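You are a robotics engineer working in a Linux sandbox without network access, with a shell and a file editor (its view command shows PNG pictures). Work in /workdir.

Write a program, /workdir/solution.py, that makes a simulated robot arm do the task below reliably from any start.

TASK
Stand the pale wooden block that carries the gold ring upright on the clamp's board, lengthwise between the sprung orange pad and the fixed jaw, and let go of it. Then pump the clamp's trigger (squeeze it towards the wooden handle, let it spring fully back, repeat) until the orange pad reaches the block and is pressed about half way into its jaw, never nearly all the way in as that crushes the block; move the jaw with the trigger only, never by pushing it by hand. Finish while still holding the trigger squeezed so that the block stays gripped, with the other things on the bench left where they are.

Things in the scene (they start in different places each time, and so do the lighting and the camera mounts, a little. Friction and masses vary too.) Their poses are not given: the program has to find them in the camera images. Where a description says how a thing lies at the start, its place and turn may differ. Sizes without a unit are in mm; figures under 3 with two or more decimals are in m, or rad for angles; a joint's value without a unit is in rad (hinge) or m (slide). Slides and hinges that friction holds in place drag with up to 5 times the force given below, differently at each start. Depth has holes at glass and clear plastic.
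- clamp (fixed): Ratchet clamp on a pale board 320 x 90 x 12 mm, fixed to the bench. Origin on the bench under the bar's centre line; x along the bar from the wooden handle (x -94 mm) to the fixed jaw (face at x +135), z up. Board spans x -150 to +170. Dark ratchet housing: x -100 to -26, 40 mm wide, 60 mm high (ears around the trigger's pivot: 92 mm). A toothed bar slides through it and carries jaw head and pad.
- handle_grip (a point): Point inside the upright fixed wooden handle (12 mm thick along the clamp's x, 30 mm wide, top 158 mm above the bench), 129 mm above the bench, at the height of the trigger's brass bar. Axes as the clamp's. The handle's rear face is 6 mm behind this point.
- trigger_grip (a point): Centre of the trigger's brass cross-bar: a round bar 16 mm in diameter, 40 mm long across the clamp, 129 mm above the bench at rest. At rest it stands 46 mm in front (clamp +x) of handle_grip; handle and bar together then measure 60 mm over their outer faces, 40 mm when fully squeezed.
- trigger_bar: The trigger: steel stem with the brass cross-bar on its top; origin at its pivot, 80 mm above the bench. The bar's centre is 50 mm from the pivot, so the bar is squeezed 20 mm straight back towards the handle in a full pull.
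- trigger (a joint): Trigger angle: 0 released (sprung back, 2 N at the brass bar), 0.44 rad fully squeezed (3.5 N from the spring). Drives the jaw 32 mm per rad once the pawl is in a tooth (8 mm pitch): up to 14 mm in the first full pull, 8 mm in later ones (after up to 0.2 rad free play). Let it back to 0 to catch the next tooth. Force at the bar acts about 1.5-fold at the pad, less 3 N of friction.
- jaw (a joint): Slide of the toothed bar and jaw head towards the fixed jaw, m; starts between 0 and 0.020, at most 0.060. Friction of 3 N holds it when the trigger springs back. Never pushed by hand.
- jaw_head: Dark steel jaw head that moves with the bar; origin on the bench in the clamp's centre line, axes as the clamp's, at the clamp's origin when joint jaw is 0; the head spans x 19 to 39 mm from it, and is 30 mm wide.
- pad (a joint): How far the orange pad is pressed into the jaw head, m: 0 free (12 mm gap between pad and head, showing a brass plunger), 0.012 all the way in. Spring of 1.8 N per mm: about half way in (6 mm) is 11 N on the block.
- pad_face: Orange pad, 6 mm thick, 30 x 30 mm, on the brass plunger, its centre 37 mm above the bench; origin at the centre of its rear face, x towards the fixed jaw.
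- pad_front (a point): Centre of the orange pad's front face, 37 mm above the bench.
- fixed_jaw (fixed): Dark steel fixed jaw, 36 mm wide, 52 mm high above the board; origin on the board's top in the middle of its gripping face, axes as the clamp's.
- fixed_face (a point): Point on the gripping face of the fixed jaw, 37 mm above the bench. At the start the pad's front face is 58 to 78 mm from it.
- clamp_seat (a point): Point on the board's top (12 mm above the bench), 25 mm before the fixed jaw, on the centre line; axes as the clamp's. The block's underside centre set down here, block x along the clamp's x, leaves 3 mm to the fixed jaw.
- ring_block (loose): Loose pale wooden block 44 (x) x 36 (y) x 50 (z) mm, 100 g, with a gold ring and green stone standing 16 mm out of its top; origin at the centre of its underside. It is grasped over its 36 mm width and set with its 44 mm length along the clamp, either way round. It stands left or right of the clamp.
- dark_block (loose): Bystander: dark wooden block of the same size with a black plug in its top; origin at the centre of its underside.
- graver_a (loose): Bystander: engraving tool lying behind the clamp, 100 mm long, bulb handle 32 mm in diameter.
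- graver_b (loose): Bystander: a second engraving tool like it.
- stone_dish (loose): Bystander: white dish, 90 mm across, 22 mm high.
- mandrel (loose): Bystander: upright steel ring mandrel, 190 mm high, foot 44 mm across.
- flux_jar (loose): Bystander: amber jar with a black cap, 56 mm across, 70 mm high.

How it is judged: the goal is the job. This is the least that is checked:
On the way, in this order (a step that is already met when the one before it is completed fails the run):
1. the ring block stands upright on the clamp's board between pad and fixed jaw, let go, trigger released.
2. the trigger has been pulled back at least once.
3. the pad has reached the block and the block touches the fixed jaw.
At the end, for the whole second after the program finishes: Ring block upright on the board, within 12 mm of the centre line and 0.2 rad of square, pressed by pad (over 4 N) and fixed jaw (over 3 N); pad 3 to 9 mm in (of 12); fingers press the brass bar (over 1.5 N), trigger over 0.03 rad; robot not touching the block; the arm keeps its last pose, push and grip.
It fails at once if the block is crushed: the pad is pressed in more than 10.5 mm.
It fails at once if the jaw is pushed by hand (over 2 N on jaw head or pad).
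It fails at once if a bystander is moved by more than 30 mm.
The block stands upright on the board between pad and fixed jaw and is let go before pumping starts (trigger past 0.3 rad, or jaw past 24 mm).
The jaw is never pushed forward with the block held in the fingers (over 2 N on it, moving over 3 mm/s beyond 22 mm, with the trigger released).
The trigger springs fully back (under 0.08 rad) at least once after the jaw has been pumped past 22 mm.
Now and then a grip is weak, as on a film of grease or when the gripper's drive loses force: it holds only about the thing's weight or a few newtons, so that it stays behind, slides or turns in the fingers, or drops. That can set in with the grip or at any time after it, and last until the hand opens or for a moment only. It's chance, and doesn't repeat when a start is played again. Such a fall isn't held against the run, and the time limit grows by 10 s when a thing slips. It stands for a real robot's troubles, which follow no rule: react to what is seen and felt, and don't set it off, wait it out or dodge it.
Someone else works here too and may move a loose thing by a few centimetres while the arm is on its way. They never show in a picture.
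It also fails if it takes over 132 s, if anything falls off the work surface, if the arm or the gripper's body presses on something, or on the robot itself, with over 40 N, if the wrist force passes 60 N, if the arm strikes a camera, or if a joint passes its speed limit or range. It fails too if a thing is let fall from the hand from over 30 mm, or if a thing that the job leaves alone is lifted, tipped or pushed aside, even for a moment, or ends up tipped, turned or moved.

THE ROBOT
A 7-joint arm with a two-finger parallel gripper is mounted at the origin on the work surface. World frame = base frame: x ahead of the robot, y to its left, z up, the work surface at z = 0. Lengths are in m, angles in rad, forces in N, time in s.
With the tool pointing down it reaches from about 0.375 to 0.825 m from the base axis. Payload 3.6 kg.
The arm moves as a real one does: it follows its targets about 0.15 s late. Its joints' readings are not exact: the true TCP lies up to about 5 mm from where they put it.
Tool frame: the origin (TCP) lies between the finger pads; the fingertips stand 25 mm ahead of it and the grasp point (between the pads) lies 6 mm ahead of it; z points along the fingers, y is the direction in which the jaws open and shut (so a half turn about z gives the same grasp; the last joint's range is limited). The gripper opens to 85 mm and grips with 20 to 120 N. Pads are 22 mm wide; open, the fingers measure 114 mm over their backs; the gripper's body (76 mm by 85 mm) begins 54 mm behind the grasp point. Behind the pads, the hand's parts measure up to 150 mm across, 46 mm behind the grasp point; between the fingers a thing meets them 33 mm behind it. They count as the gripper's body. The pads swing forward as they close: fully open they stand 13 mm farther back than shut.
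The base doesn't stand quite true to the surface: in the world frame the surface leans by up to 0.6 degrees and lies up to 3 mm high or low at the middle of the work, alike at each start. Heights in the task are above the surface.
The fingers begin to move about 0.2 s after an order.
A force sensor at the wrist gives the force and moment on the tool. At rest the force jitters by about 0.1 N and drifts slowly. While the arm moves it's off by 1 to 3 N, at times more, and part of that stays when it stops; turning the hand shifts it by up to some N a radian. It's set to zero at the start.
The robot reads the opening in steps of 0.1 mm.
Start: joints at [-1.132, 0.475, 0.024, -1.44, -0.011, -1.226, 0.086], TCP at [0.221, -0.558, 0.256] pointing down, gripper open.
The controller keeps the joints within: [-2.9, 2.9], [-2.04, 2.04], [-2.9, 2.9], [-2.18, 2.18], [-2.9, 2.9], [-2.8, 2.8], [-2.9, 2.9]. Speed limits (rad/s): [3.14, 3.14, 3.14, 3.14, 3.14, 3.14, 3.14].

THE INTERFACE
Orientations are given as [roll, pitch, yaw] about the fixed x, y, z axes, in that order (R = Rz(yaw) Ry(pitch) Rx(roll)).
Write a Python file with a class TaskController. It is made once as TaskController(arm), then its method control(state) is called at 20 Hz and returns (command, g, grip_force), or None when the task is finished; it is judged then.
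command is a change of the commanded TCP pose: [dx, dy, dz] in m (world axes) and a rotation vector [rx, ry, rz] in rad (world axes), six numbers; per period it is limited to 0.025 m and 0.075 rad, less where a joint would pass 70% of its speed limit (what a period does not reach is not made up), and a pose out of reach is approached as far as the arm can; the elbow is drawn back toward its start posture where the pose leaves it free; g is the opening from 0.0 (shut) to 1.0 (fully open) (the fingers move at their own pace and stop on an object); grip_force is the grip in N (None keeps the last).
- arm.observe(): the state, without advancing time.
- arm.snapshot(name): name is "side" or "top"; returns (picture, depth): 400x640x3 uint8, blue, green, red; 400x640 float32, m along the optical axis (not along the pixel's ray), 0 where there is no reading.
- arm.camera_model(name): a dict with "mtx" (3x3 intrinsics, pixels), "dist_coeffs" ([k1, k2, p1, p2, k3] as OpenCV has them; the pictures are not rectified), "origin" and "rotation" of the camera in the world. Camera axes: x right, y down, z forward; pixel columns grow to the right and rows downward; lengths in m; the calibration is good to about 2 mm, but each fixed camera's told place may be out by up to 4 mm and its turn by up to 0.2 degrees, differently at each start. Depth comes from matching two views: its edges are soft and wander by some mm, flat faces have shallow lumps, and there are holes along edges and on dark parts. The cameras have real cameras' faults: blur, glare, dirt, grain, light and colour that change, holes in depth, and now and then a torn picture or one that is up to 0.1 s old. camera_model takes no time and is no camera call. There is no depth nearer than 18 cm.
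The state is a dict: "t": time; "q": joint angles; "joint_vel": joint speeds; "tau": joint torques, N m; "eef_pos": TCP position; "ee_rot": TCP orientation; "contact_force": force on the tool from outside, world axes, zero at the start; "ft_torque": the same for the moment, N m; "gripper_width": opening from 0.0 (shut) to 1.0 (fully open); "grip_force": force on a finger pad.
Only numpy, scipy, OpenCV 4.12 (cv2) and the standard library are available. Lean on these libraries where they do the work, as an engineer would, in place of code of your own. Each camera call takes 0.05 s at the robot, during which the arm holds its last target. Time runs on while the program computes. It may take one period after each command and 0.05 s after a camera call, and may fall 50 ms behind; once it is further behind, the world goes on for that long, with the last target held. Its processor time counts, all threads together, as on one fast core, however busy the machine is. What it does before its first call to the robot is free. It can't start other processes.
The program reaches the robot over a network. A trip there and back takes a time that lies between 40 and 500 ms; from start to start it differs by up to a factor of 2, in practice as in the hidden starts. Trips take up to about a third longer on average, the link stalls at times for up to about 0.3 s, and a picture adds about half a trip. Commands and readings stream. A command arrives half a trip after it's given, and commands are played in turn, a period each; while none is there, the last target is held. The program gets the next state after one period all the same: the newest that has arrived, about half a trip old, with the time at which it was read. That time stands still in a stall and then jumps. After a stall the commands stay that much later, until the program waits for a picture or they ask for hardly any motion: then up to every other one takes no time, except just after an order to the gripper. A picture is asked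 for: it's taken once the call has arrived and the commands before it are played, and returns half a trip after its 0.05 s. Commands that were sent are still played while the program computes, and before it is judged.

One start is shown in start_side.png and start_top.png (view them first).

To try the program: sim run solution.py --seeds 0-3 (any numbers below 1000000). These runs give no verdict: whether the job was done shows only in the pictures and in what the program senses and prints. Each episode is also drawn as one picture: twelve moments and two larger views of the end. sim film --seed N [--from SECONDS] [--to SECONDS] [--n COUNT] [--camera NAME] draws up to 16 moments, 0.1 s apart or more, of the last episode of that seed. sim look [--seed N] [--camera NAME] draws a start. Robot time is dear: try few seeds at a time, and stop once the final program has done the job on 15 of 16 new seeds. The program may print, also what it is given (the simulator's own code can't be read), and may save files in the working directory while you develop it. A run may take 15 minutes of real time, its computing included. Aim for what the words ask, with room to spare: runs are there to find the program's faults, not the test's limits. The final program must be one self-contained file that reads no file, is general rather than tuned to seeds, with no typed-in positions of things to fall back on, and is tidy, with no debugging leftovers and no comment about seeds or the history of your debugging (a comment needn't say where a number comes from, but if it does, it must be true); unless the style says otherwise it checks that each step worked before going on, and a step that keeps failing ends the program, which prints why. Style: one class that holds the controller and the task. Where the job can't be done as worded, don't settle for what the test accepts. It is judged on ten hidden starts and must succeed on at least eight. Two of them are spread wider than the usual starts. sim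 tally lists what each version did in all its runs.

```bash
cd /workdir; ls -la; sim --help; nproc; python3 -V
```

View /workdir/start_side.png

View /workdir/start_top.png

```text
total 604
drwxr-xr-x  3 agent agent   4096 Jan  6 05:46 .
drwxr-xr-x 23 root  root    4096 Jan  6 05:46 ..
drwxr-xr-x  2 agent agent   4096 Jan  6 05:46 pics
-rw-r--r--  1 agent agent 282865 Jan  1  1970 start_side.png
-rw-r--r--  1 agent agent 315457 Jan  1  1970 start_top.png
usage: sim [-h] {run,look,film,tally} ...

positional arguments:
  {run,look,film,tally}

options:
  -h, --help            show this help message and exit
4
Python 3.13.15
```

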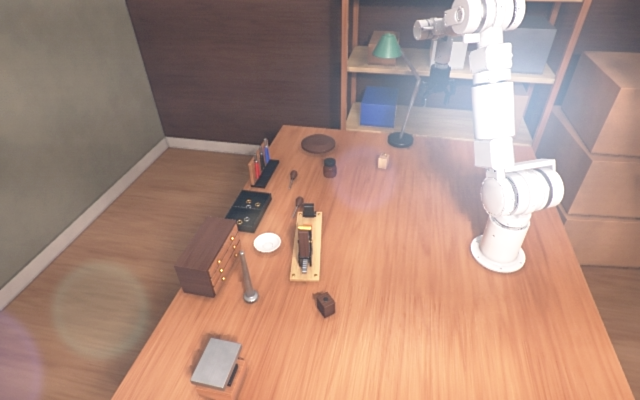

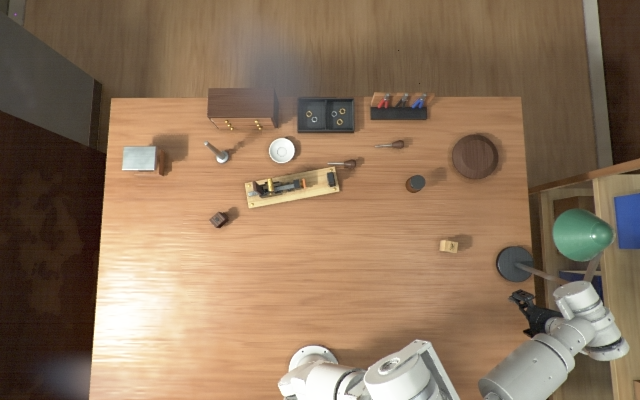

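```bash
cd /workdir; for c in run look film tally; do sim $c --help; done; ls pics; python3 -c "import matplotlib; print(matplotlib.__version__)"; python3 -c "import scipy,cv2;print(scipy.__version__,cv2.__version__)"; pip list 2>/dev/null
```

```bash
cd /workdir; python3 -c "
import cv2
a=cv2.imread('start_top.png')[130:270,190:480];b=cv2.imread('start_side.png')[140:330,220:410]
cv2.imwrite('z1.png',cv2.resize(a,None,fx=5,fy=5,interpolation=cv2.INTER_CUBIC));cv2.imwrite('z2.png',cv2.resize(b,None,fx=5,fy=5,interpolation=cv2.INTER_CUBIC))"
```

View /workdir/z1.png

View /workdir/z2.png

```text
usage: sim run [-h] [--seeds SEEDS] [--film] program

positional arguments:
  program

options:
  -h, --help     show this help message and exit
  --seeds SEEDS
  --film
usage: sim look [-h] [--seed SEED] [--camera CAMERA]

options:
  -h, --help       show this help message and exit
  --seed SEED
  --camera CAMERA
usage: sim film [-h] [--seed SEED] [--from START] [--to STOP] [--n N]
                [--camera CAMERA]

options:
  -h, --help       show this help message and exit
  --seed SEED
  --from START
  --to STOP
  --n N
  --camera CAMERA
usage: sim tally [-h] [program]

positional arguments:
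  program

options:
  -h, --help  show this help message and exit
1.16.1 4.12.0
Traceback (most recent call last):
  File "<string>", line 1, in <module>
    import matplotlib; print(matplotlib.__version__)
    ^^^^^^^^^^^^^^^^^
ModuleNotFoundError: No module named 'matplotlib'
```

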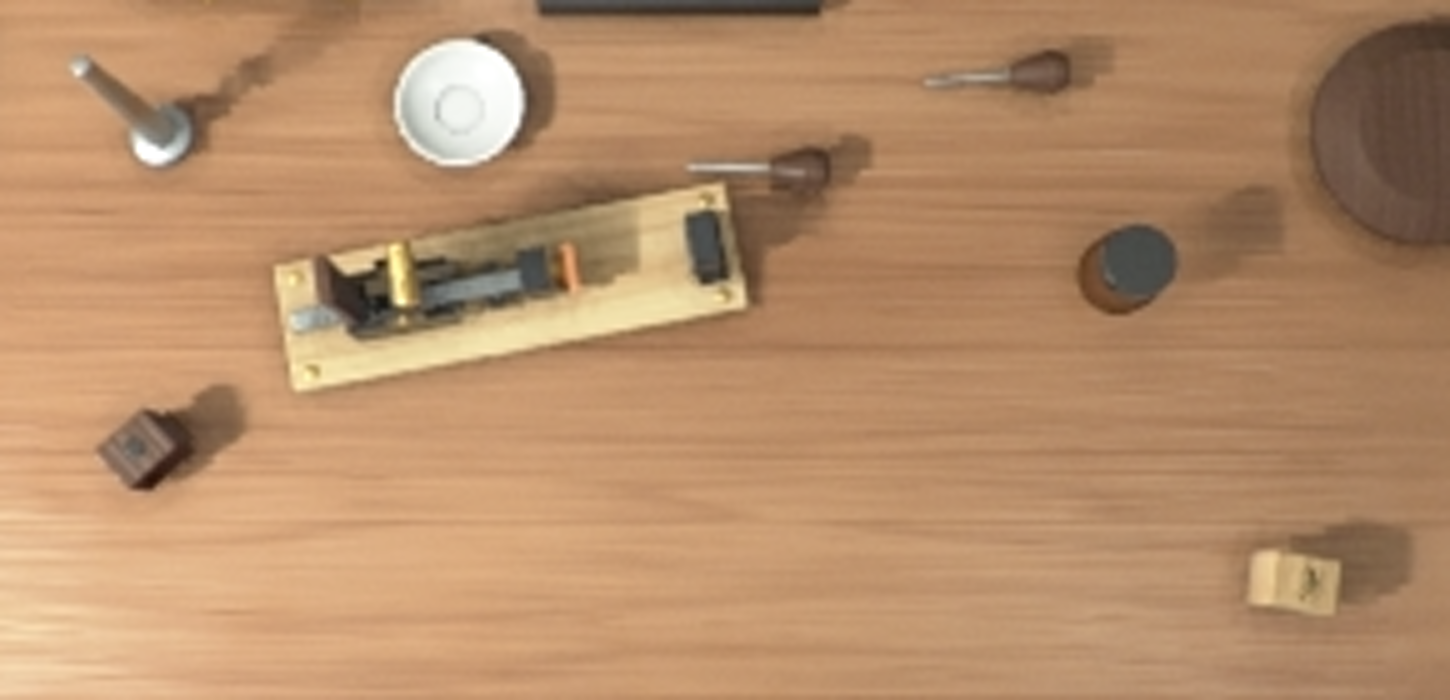

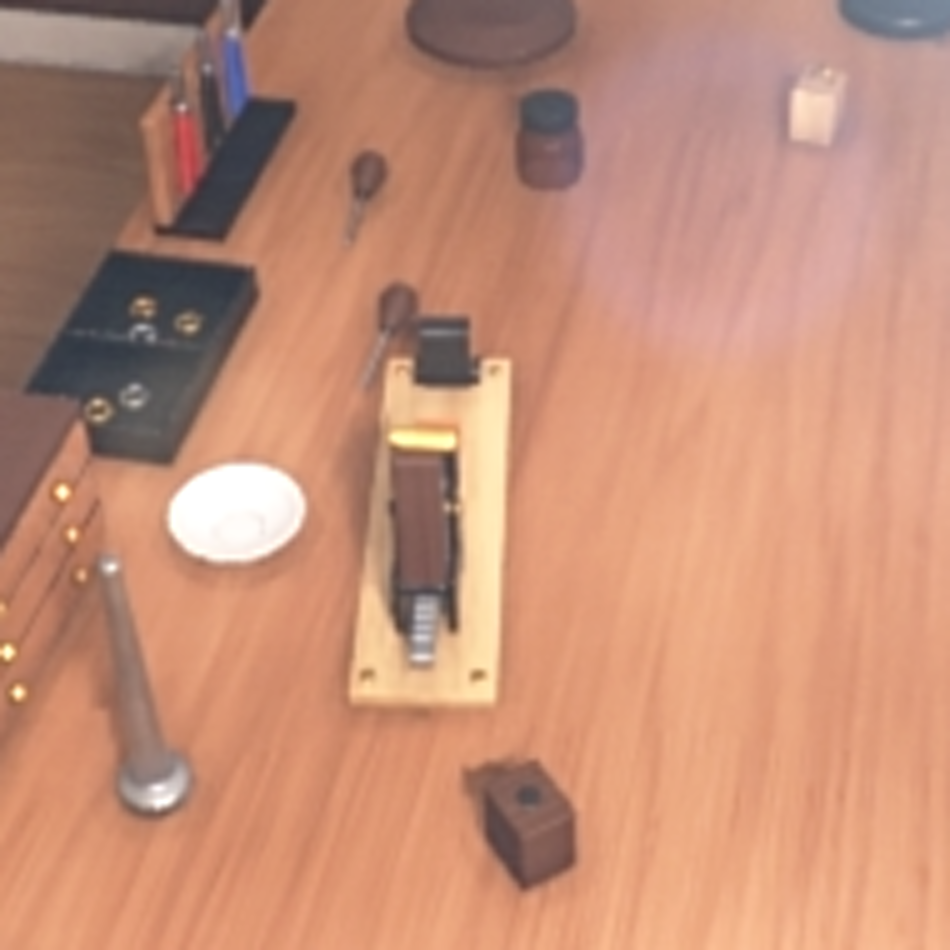

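```bash
cd /workdir; mkdir -p data; cat > probe.py <<'E'
import numpy as np, pickle, time, os
class TaskController:
    def __init__(s, arm): s.arm=arm
    def control(s, st):
        a=s.arm; d={'st':st,'cm':{n:a.camera_model(n) for n in('top','side')},'top':[],'side':[]}
        ts=[]
        for i in range(3):
            for n in('top','side'):
                d[n].append(a.snapshot(n)); ts.append(a.observe()['t'])
        print(np.round(ts,2)); 
        k=len(os.listdir('data'))
        fn='data/s%d_%d.pkl'%(time.time()*1000,os.getpid())
        pickle.dump(d,open(fn,'wb')); print(fn)
        if k==0: print(st,d['cm'])
        return None
E
time sim run probe.py --seeds 0-11; ls pics data
```

```text
seed 0: ran (5.95 s)
  peaks (forces smoothed over 0.04 s; joint_speed as a share of its limit): {'wrist_N': 0.04, 'joint_speed': 0.0}
  printed:
    [0.52 1.35 2.08 2.87 3.62 4.39]
    data/s1799214421693_917.pkl
seed 1: ran (5.99 s)
  peaks (forces smoothed over 0.04 s; joint_speed as a share of its limit): {'wrist_N': 0.04, 'joint_speed': 0.0}
  printed:
    [0.51 1.35 2.08 2.9  3.65 4.46]
    data/s1799214421548_921.pkl
seed 2: ran (4.98 s)
  peaks (forces smoothed over 0.04 s; joint_speed as a share of its limit): {'wrist_N': 0.04, 'joint_speed': 0.0}
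  printed:
    [0.42 0.99 1.63 2.25 2.88 3.49]
    data/s1799214420125_919.pkl
    {'t': 0.0, 'q': array([-1.13603668,  0.4755517 ,  0.02645277, -1.44041801, -0.00815709,
           -1.225133  ,  0.08433145]), 'joint_vel': array([ 0.00081003,  0.00013784,  0.00107484, -0.00086723,  0.00089666,
            0.00105296,  0.00043993]), 'tau': array([ 9.68823322e-02, -4.84189674e+01, -2.44402797e+00,  1.90106959e+01,
           -1.22202624e+00,  9.24038810e-02, -1.66547131e-03]), 'eef_pos': array([ 0.22159151, -0.55783337,  0.25588098]), 'ee_rot': array([-3.13712000e+00, -2.81244170e-04, -1.19368396e+00]), 'contact_force': array([0., 0., 0.]), 'ft_torque': array([ 0.0012649 ,  0.00659908, -0.00359411]), 'grip_force': 0.0, 'gripper_width': 0.9998360655737705} {'top': {'mtx': array([[361.84166667,   0.        , 319.43333333],
           [  0.        , 361.36666667, 198.23333333],
           [  0.        ,   0.        ,   1.        ]]), 'dist_coeffs': array([-0.05131,  0.06301, -0.00028,  0.00131, -0.0217 ]), 'origin': array([ 0.42415097, -0.00842833,  1.25549753]), 'rotation': array([-3.00073791, -0.02721007, -1.55589122])}, 'side': {'mtx': array([[391.42,   0.  , 319.06],
           [  0.  , 390.97, 198.53],
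           [  0.  ,   0.  ,   1.  ]]), 'dist_coeffs': array([-0.05472,  0.0615 ,  0.0004 ,  0.00075, -0.02051]), 'origin': array([0.36070061, 1.00459406, 0.95588968]), 'rotation': array([-2.24453185, -0.00678133, -2.90985699])}}
seed 3: ran (5.98 s)
  peaks (forces smoothed over 0.04 s; joint_speed as a share of its limit): {'wrist_N': 0.04, 'joint_speed': 0.0}
  printed:
    [0.53 1.32 2.08 2.82 3.61 4.45]
    data/s1799214420758_920.pkl
seed 4: ran (5.27 s)
  peaks (forces smoothed over 0.04 s; joint_speed as a share of its limit): {'wrist_N': 0.04, 'joint_speed': 0.0}
  printed:
    [0.47 1.11 1.75 2.41 3.08 3.77]
    data/s1799214434051_2146.pkl
seed 5: ran (4.75 s)
  peaks (forces smoothed over 0.04 s; joint_speed as a share of its limit): {'wrist_N': 0.04, 'joint_speed': 0.0}
  printed:
    [0.37 0.97 1.54 2.12 2.7  3.26]
    data/s1799214434661_2149.pkl
seed 6: ran (4.45 s)
  peaks (forces smoothed over 0.04 s; joint_speed as a share of its limit): {'wrist_N': 0.04, 'joint_speed': 0.0}
  printed:
    [0.34 0.82 1.52 2.02 2.52 3.  ]
    data/s1799214434414_2152.pkl
seed 7: ran (4.08 s)
  peaks (forces smoothed over 0.04 s; joint_speed as a share of its limit): {'wrist_N': 0.04, 'joint_speed': 0.0}
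  printed:
    [0.29 0.72 1.18 1.73 2.2  2.66]
    data/s1799214435280_2155.pkl
seed 8: ran (5.11 s)
  peaks (forces smoothed over 0.04 s; joint_speed as a share of its limit): {'wrist_N': 0.04, 'joint_speed': 0.0}
  printed:
    [0.43 1.08 1.75 2.2  3.   3.63]
    data/s1799214449930_3374.pkl
seed 9: ran (4.58 s)
  peaks (forces smoothed over 0.04 s; joint_speed as a share of its limit): {'wrist_N': 0.04, 'joint_speed': 0.0}
  printed:
    [0.38 0.92 1.47 2.01 2.58 3.11]
    data/s1799214449621_3376.pkl
seed 10: ran (4.19 s)
  peaks (forces smoothed over 0.04 s; joint_speed as a share of its limit): {'wrist_N': 0.04, 'joint_speed': 0.0}
  printed:
    [0.33 0.78 1.38 1.86 2.3  2.77]
    data/s1799214450002_3380.pkl
seed 11: ran (4.04 s)
  peaks (forces smoothed over 0.04 s; joint_speed as a share of its limit): {'wrist_N': 0.04, 'joint_speed': 0.0}
  printed:
    [0.3  0.78 1.24 1.71 2.16 2.61]
    data/s1799214450968_3383.pkl
12 run
data:
s1799214420125_919.pkl
s1799214420758_920.pkl
s1799214421548_921.pkl
s1799214421693_917.pkl
s1799214434051_2146.pkl
s1799214434414_2152.pkl
s1799214434661_2149.pkl
s1799214435280_2155.pkl
s1799214449621_3376.pkl
s1799214449930_3374.pkl
s1799214450002_3380.pkl
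s1799214450968_3383.pkl

pics:

real	0m46.033s
user	0m0.036s
sys	0m0.004s
```

```bash
cd /workdir/data; i=0; for p in 917 921 919 920 2146 2149 2152 2155 3374 3376 3380 3383; do mv s*_$p.pkl seed$i.pkl; i=$((i+1)); done; cd ..; python3 -c "
import pickle,cv2,numpy as np
D=[pickle.load(open(f'data/seed{i}.pkl','rb')) for i in range(12)]
im=[cv2.resize(d['top'][0][0][80:330,100:540],None,fx=1.4,fy=1.4) for d in D]
cv2.imwrite('z1.png',np.vstack([np.hstack(im[i*3:i*3+3]) for i in range(4)]))
im=[d['side'][0][0] for d in D]
cv2.imwrite('z2.png',np.vstack([np.hstack(im[i*3:i*3+3]) for i in range(4)]))
for d in D: print(d['cm']['top']['origin'].round(3),d['cm']['top']['rotation'].round(3),d['cm']['side']['origin'].round(3),d['st']['eef_pos'].round(3))
"
```

View /workdir/z1.png

View /workdir/z2.png

```text
[ 0.429 -0.036  1.23 ] [-3.004e+00 -2.000e-03 -1.577e+00] [0.365 0.987 0.92 ] [ 0.222 -0.558  0.256]
[ 0.414 -0.026  1.252] [-2.995  0.003 -1.591] [0.365 1.002 0.934] [ 0.222 -0.558  0.256]
[ 0.424 -0.008  1.255] [-3.001 -0.027 -1.556] [0.361 1.005 0.956] [ 0.222 -0.558  0.256]
[ 0.437 -0.025  1.257] [-3.03   0.009 -1.548] [0.345 1.009 0.92 ] [ 0.222 -0.558  0.256]
[ 0.415 -0.039  1.257] [-2.993  0.014 -1.558] [0.381 0.975 0.949] [ 0.222 -0.558  0.256]
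[ 0.423 -0.014  1.244] [-3.008 -0.017 -1.586] [0.349 0.999 0.939] [ 0.222 -0.558  0.256]
[ 0.451 -0.04   1.245] [-3.021e+00 -2.000e-03 -1.559e+00] [0.366 0.986 0.932] [ 0.222 -0.558  0.256]
[ 0.412 -0.035  1.236] [-2.993  0.013 -1.542] [0.347 0.982 0.94 ] [ 0.222 -0.558  0.256]
[ 0.445 -0.016  1.247] [-3.022 -0.027 -1.547] [0.381 0.99  0.957] [ 0.222 -0.558  0.256]
[ 0.423 -0.027  1.256] [-2.996e+00 -1.000e-03 -1.597e+00] [0.379 1.003 0.944] [ 0.222 -0.558  0.256]
[ 0.45  -0.034  1.262] [-3.044 -0.01  -1.546] [0.383 1.004 0.958] [ 0.222 -0.558  0.256]
[ 0.422 -0.034  1.262] [-3.003  0.015 -1.577] [0.372 0.985 0.961] [ 0.222 -0.558  0.256]
```

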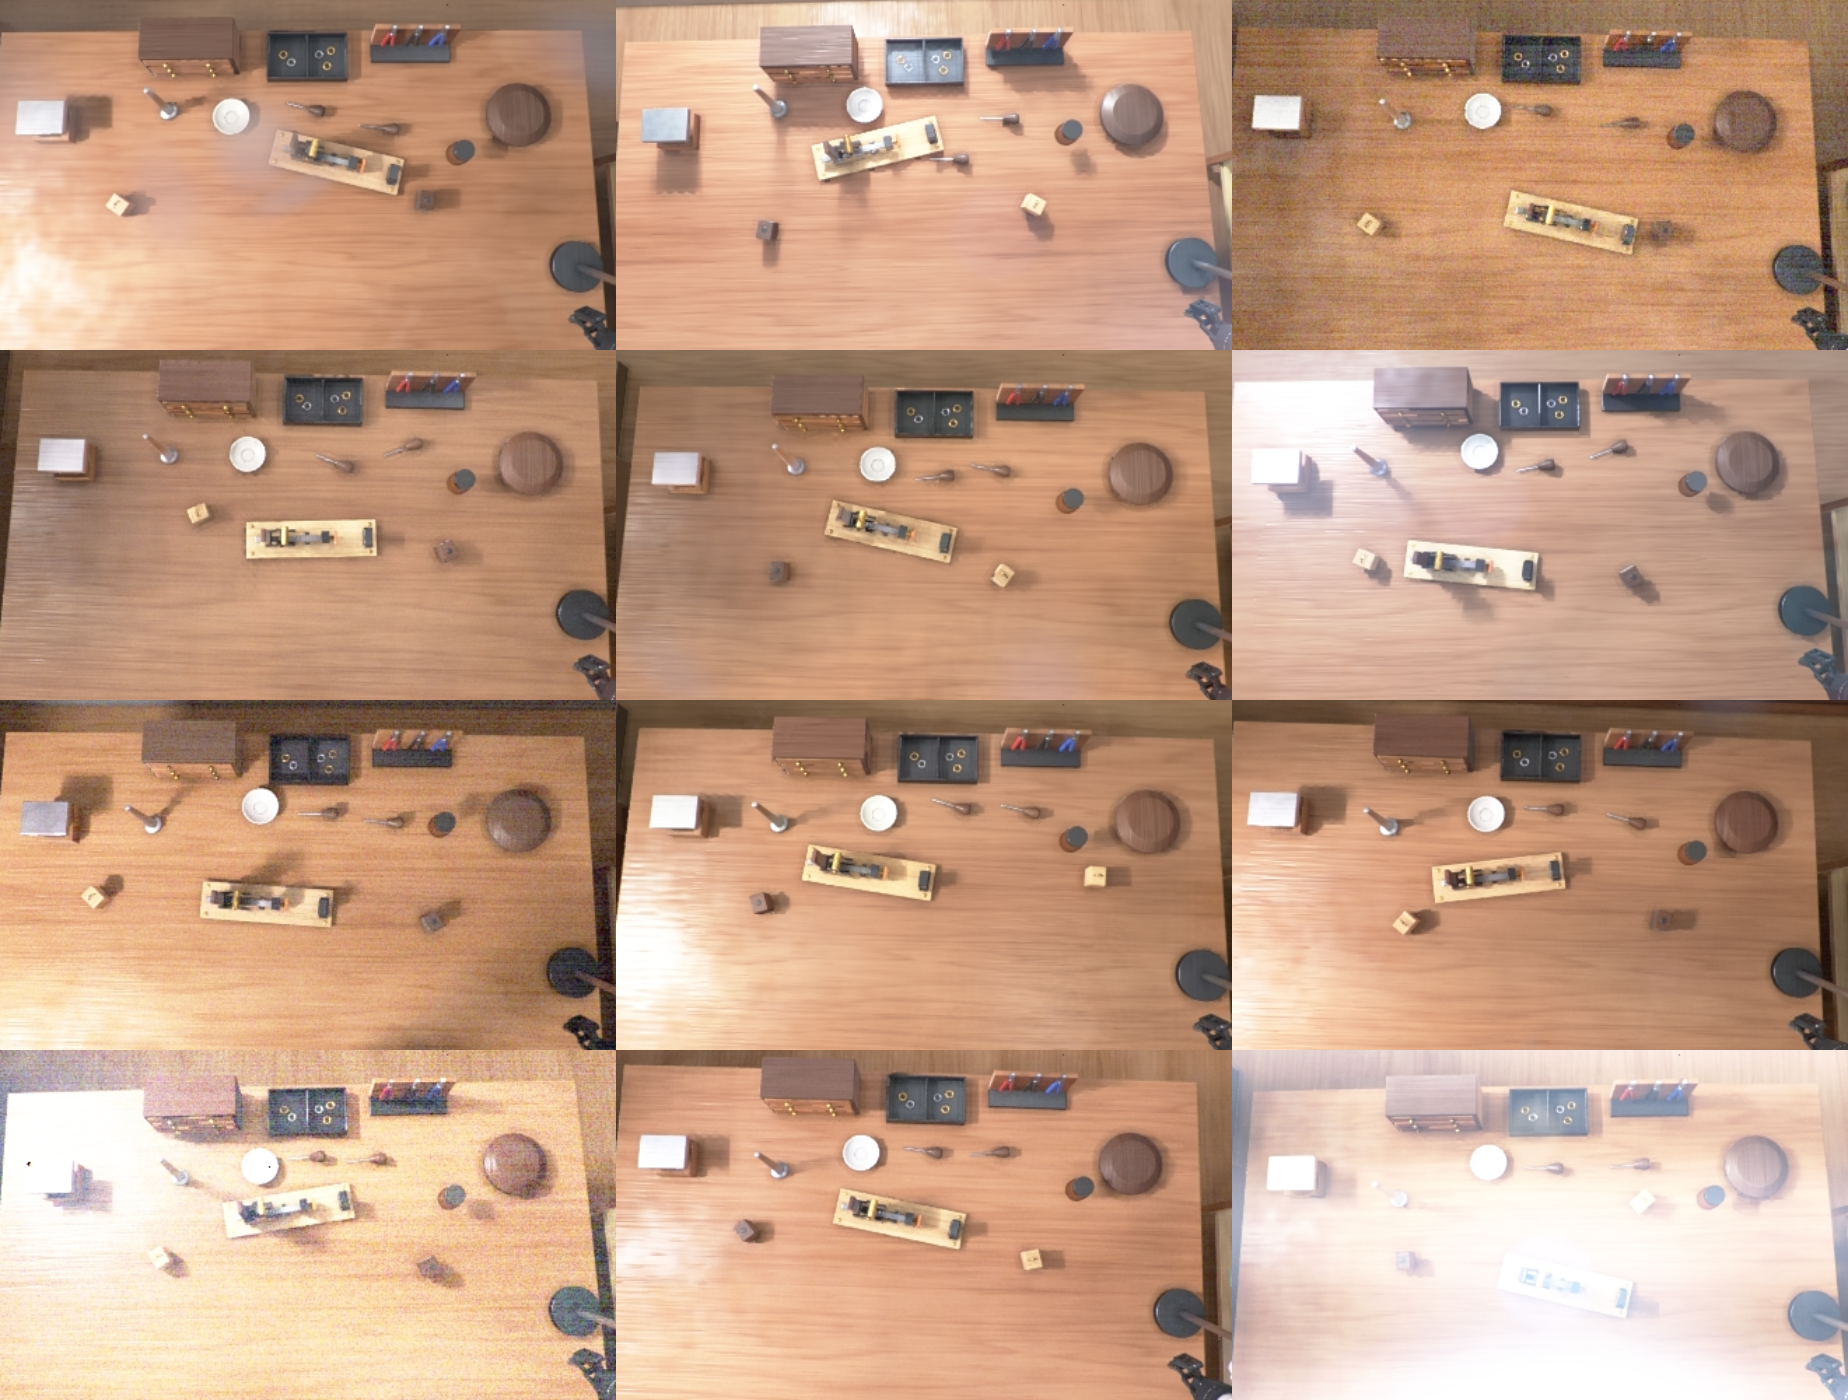

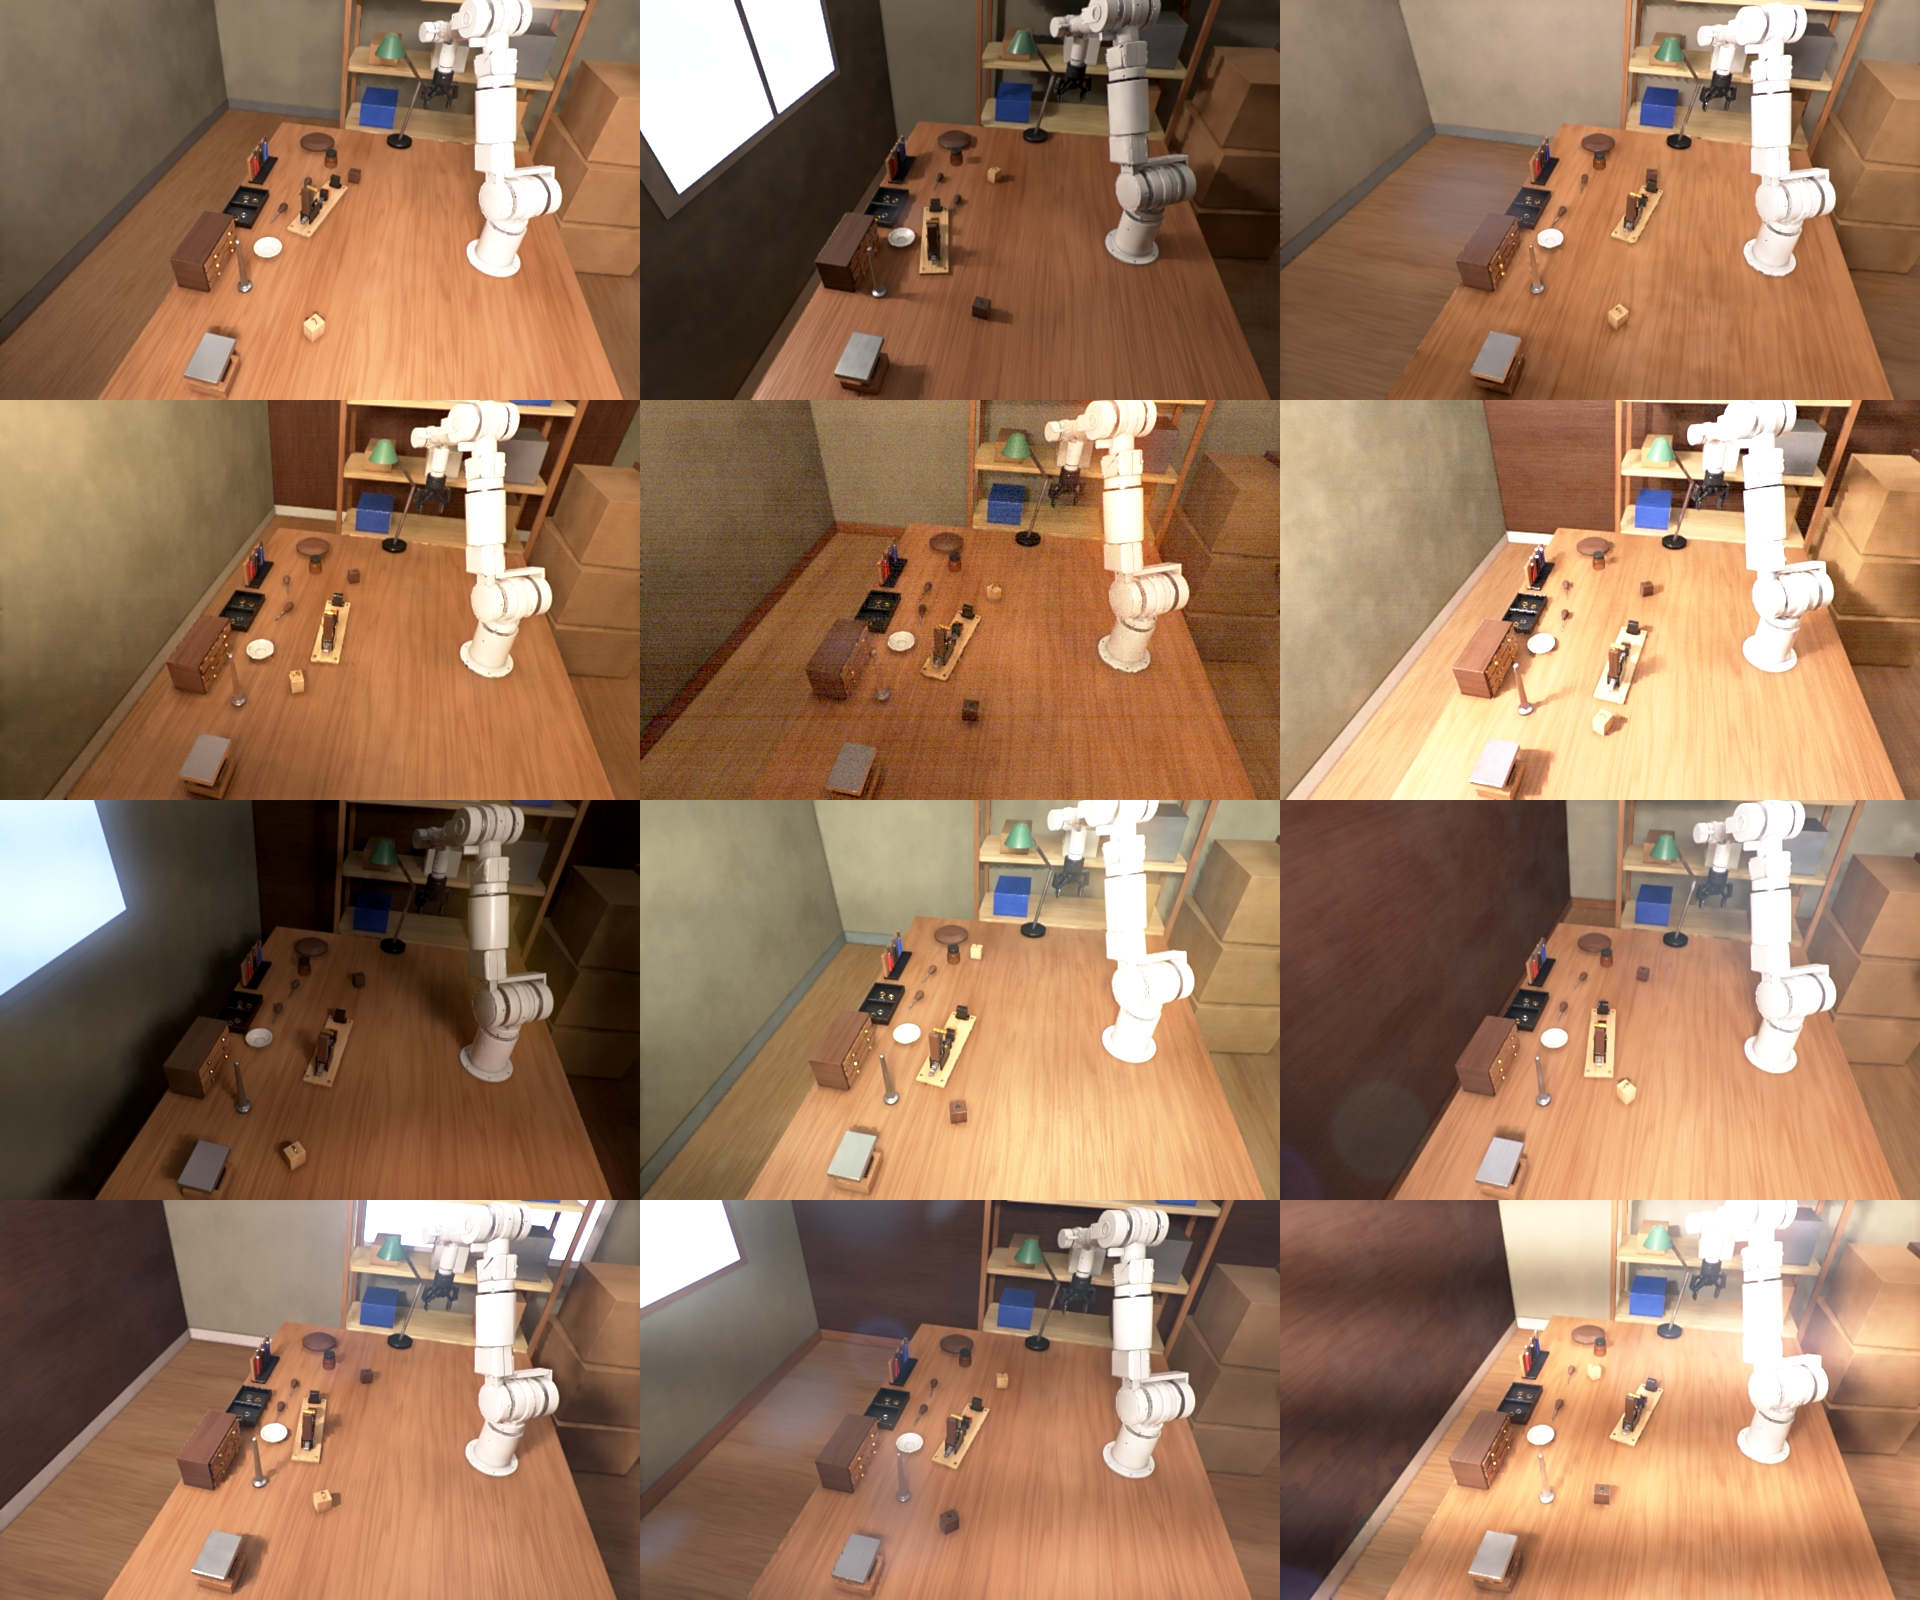

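```bash
cd /workdir; cat > vis.py <<'E'
import pickle,cv2,numpy as np
from scipy.spatial.transform import Rotation as Rot
def load(i): return pickle.load(open(f'data/seed{i}.pkl','rb'))
def cloud(cm,dep):
    u,v=np.meshgrid(np.arange(640.),np.arange(400.))
    n=cv2.undistortPoints(np.stack([u,v],-1).reshape(-1,1,2),cm['mtx'],cm['dist_coeffs']).reshape(400,640,2)
    r=np.dstack([n,np.ones((400,640))])@Rot.from_euler('xyz',cm['rotation']).as_matrix().T
    return cm['origin']+r*dep[...,None]
def plane(P,dep):
    m=(dep>0)&(abs(P[...,2])<.02)&(P[...,0]>.25)&(P[...,0]<.8)&(abs(P[...,1])<.55)
    p=P[m]; A=np.c_[p[:,:2]-[.55,0],np.ones(len(p))]; k=np.ones(len(p),bool)
    for t in(.008,.005,.004):
        c=np.linalg.lstsq(A[k],p[k,2],rcond=None)[0]; r=p[:,2]-A@c; k=abs(r)<t
    return c,r[k].std()
E
python3 -c "
from vis import *
ims=[]
for i in range(12):
    d=load(i)
    for n in('side','top'):
        dep=d[n][0][1];P=cloud(d['cm'][n],dep);c,s=plane(P,dep);dd=(dep-d[n][1][1])[(dep>0)&(d[n][1][1]>0)&(abs(P[...,2])<.02)]
        print(i,n,c.round(4),round(s,4),np.median(abs(dd)).round(4),end=' | ')
    print()
    h=P[...,2]-((P[...,:2]-[.55,0])@c[:2]+c[2])
    im=cv2.applyColorMap(np.clip((h+.01)/.09*255,0,255).astype('u1'),cv2.COLORMAP_TURBO);im[dep==0]=0
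    ims.append(cv2.resize(im[130:280,150:490],None,fx=2.8,fy=2.8,interpolation=0))
cv2.imwrite('z1.png',np.vstack([np.hstack([ims[a],ims[b]]) for a,b in((0,1),(2,3),(9,11))]))
"
```

View /workdir/z1.png

```text
0 side [-0.0041  0.0018 -0.0014] 0.0019 0.0026 | 0 top [-0.0016  0.0019 -0.    ] 0.0021 0.0029 | 
1 side [-0.005  -0.0007 -0.0046] 0.002 0.0027 | 1 top [-0.0033  0.0039 -0.0013] 0.0021 0.003 | 
2 side [0.002  0.0021 0.0003] 0.002 0.0027 | 2 top [-0.0003 -0.0002  0.0043] 0.0021 0.003 | 
3 side [-0.0039 -0.0029  0.0083] 0.002 0.0026 | 3 top [-0.0024 -0.0018  0.0026] 0.0021 0.003 | 
4 side [-0.0046  0.0021 -0.0067] 0.002 0.0027 | 4 top [-0.0036 -0.0004 -0.0024] 0.0021 0.003 | 
5 side [-0.0034  0.0016 -0.0021] 0.002 0.0027 | 5 top [-0.0032  0.0008 -0.0011] 0.0021 0.003 | 
6 side [-0.0011 -0.0003  0.0011] 0.002 0.0027 | 6 top [-0.0019 -0.0027 -0.0038] 0.0021 0.003 | 
7 side [-0.0032 -0.0007  0.0006] 0.002 0.0026 | 7 top [-0.0003  0.     -0.0019] 0.0021 0.0029 | 
8 side [-0.0029 -0.0024 -0.0041] 0.002 0.0027 | 8 top [-0.0034  0.0009  0.0031] 0.0021 0.0029 | 
9 side [-0.0037  0.0028 -0.0075] 0.002 0.0027 | 9 top [-0.0022 -0.0002  0.0017] 0.0021 0.003 | 
10 side [-0.0049  0.0029 -0.0019] 0.002 0.0027 | 10 top [-0.0029  0.0029  0.0024] 0.0021 0.003 | 
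11 side [-0.0031  0.0014  0.0003] 0.002 0.0026 | 11 top [-0.0054 -0.0006  0.0004] 0.0021 0.003 |
```

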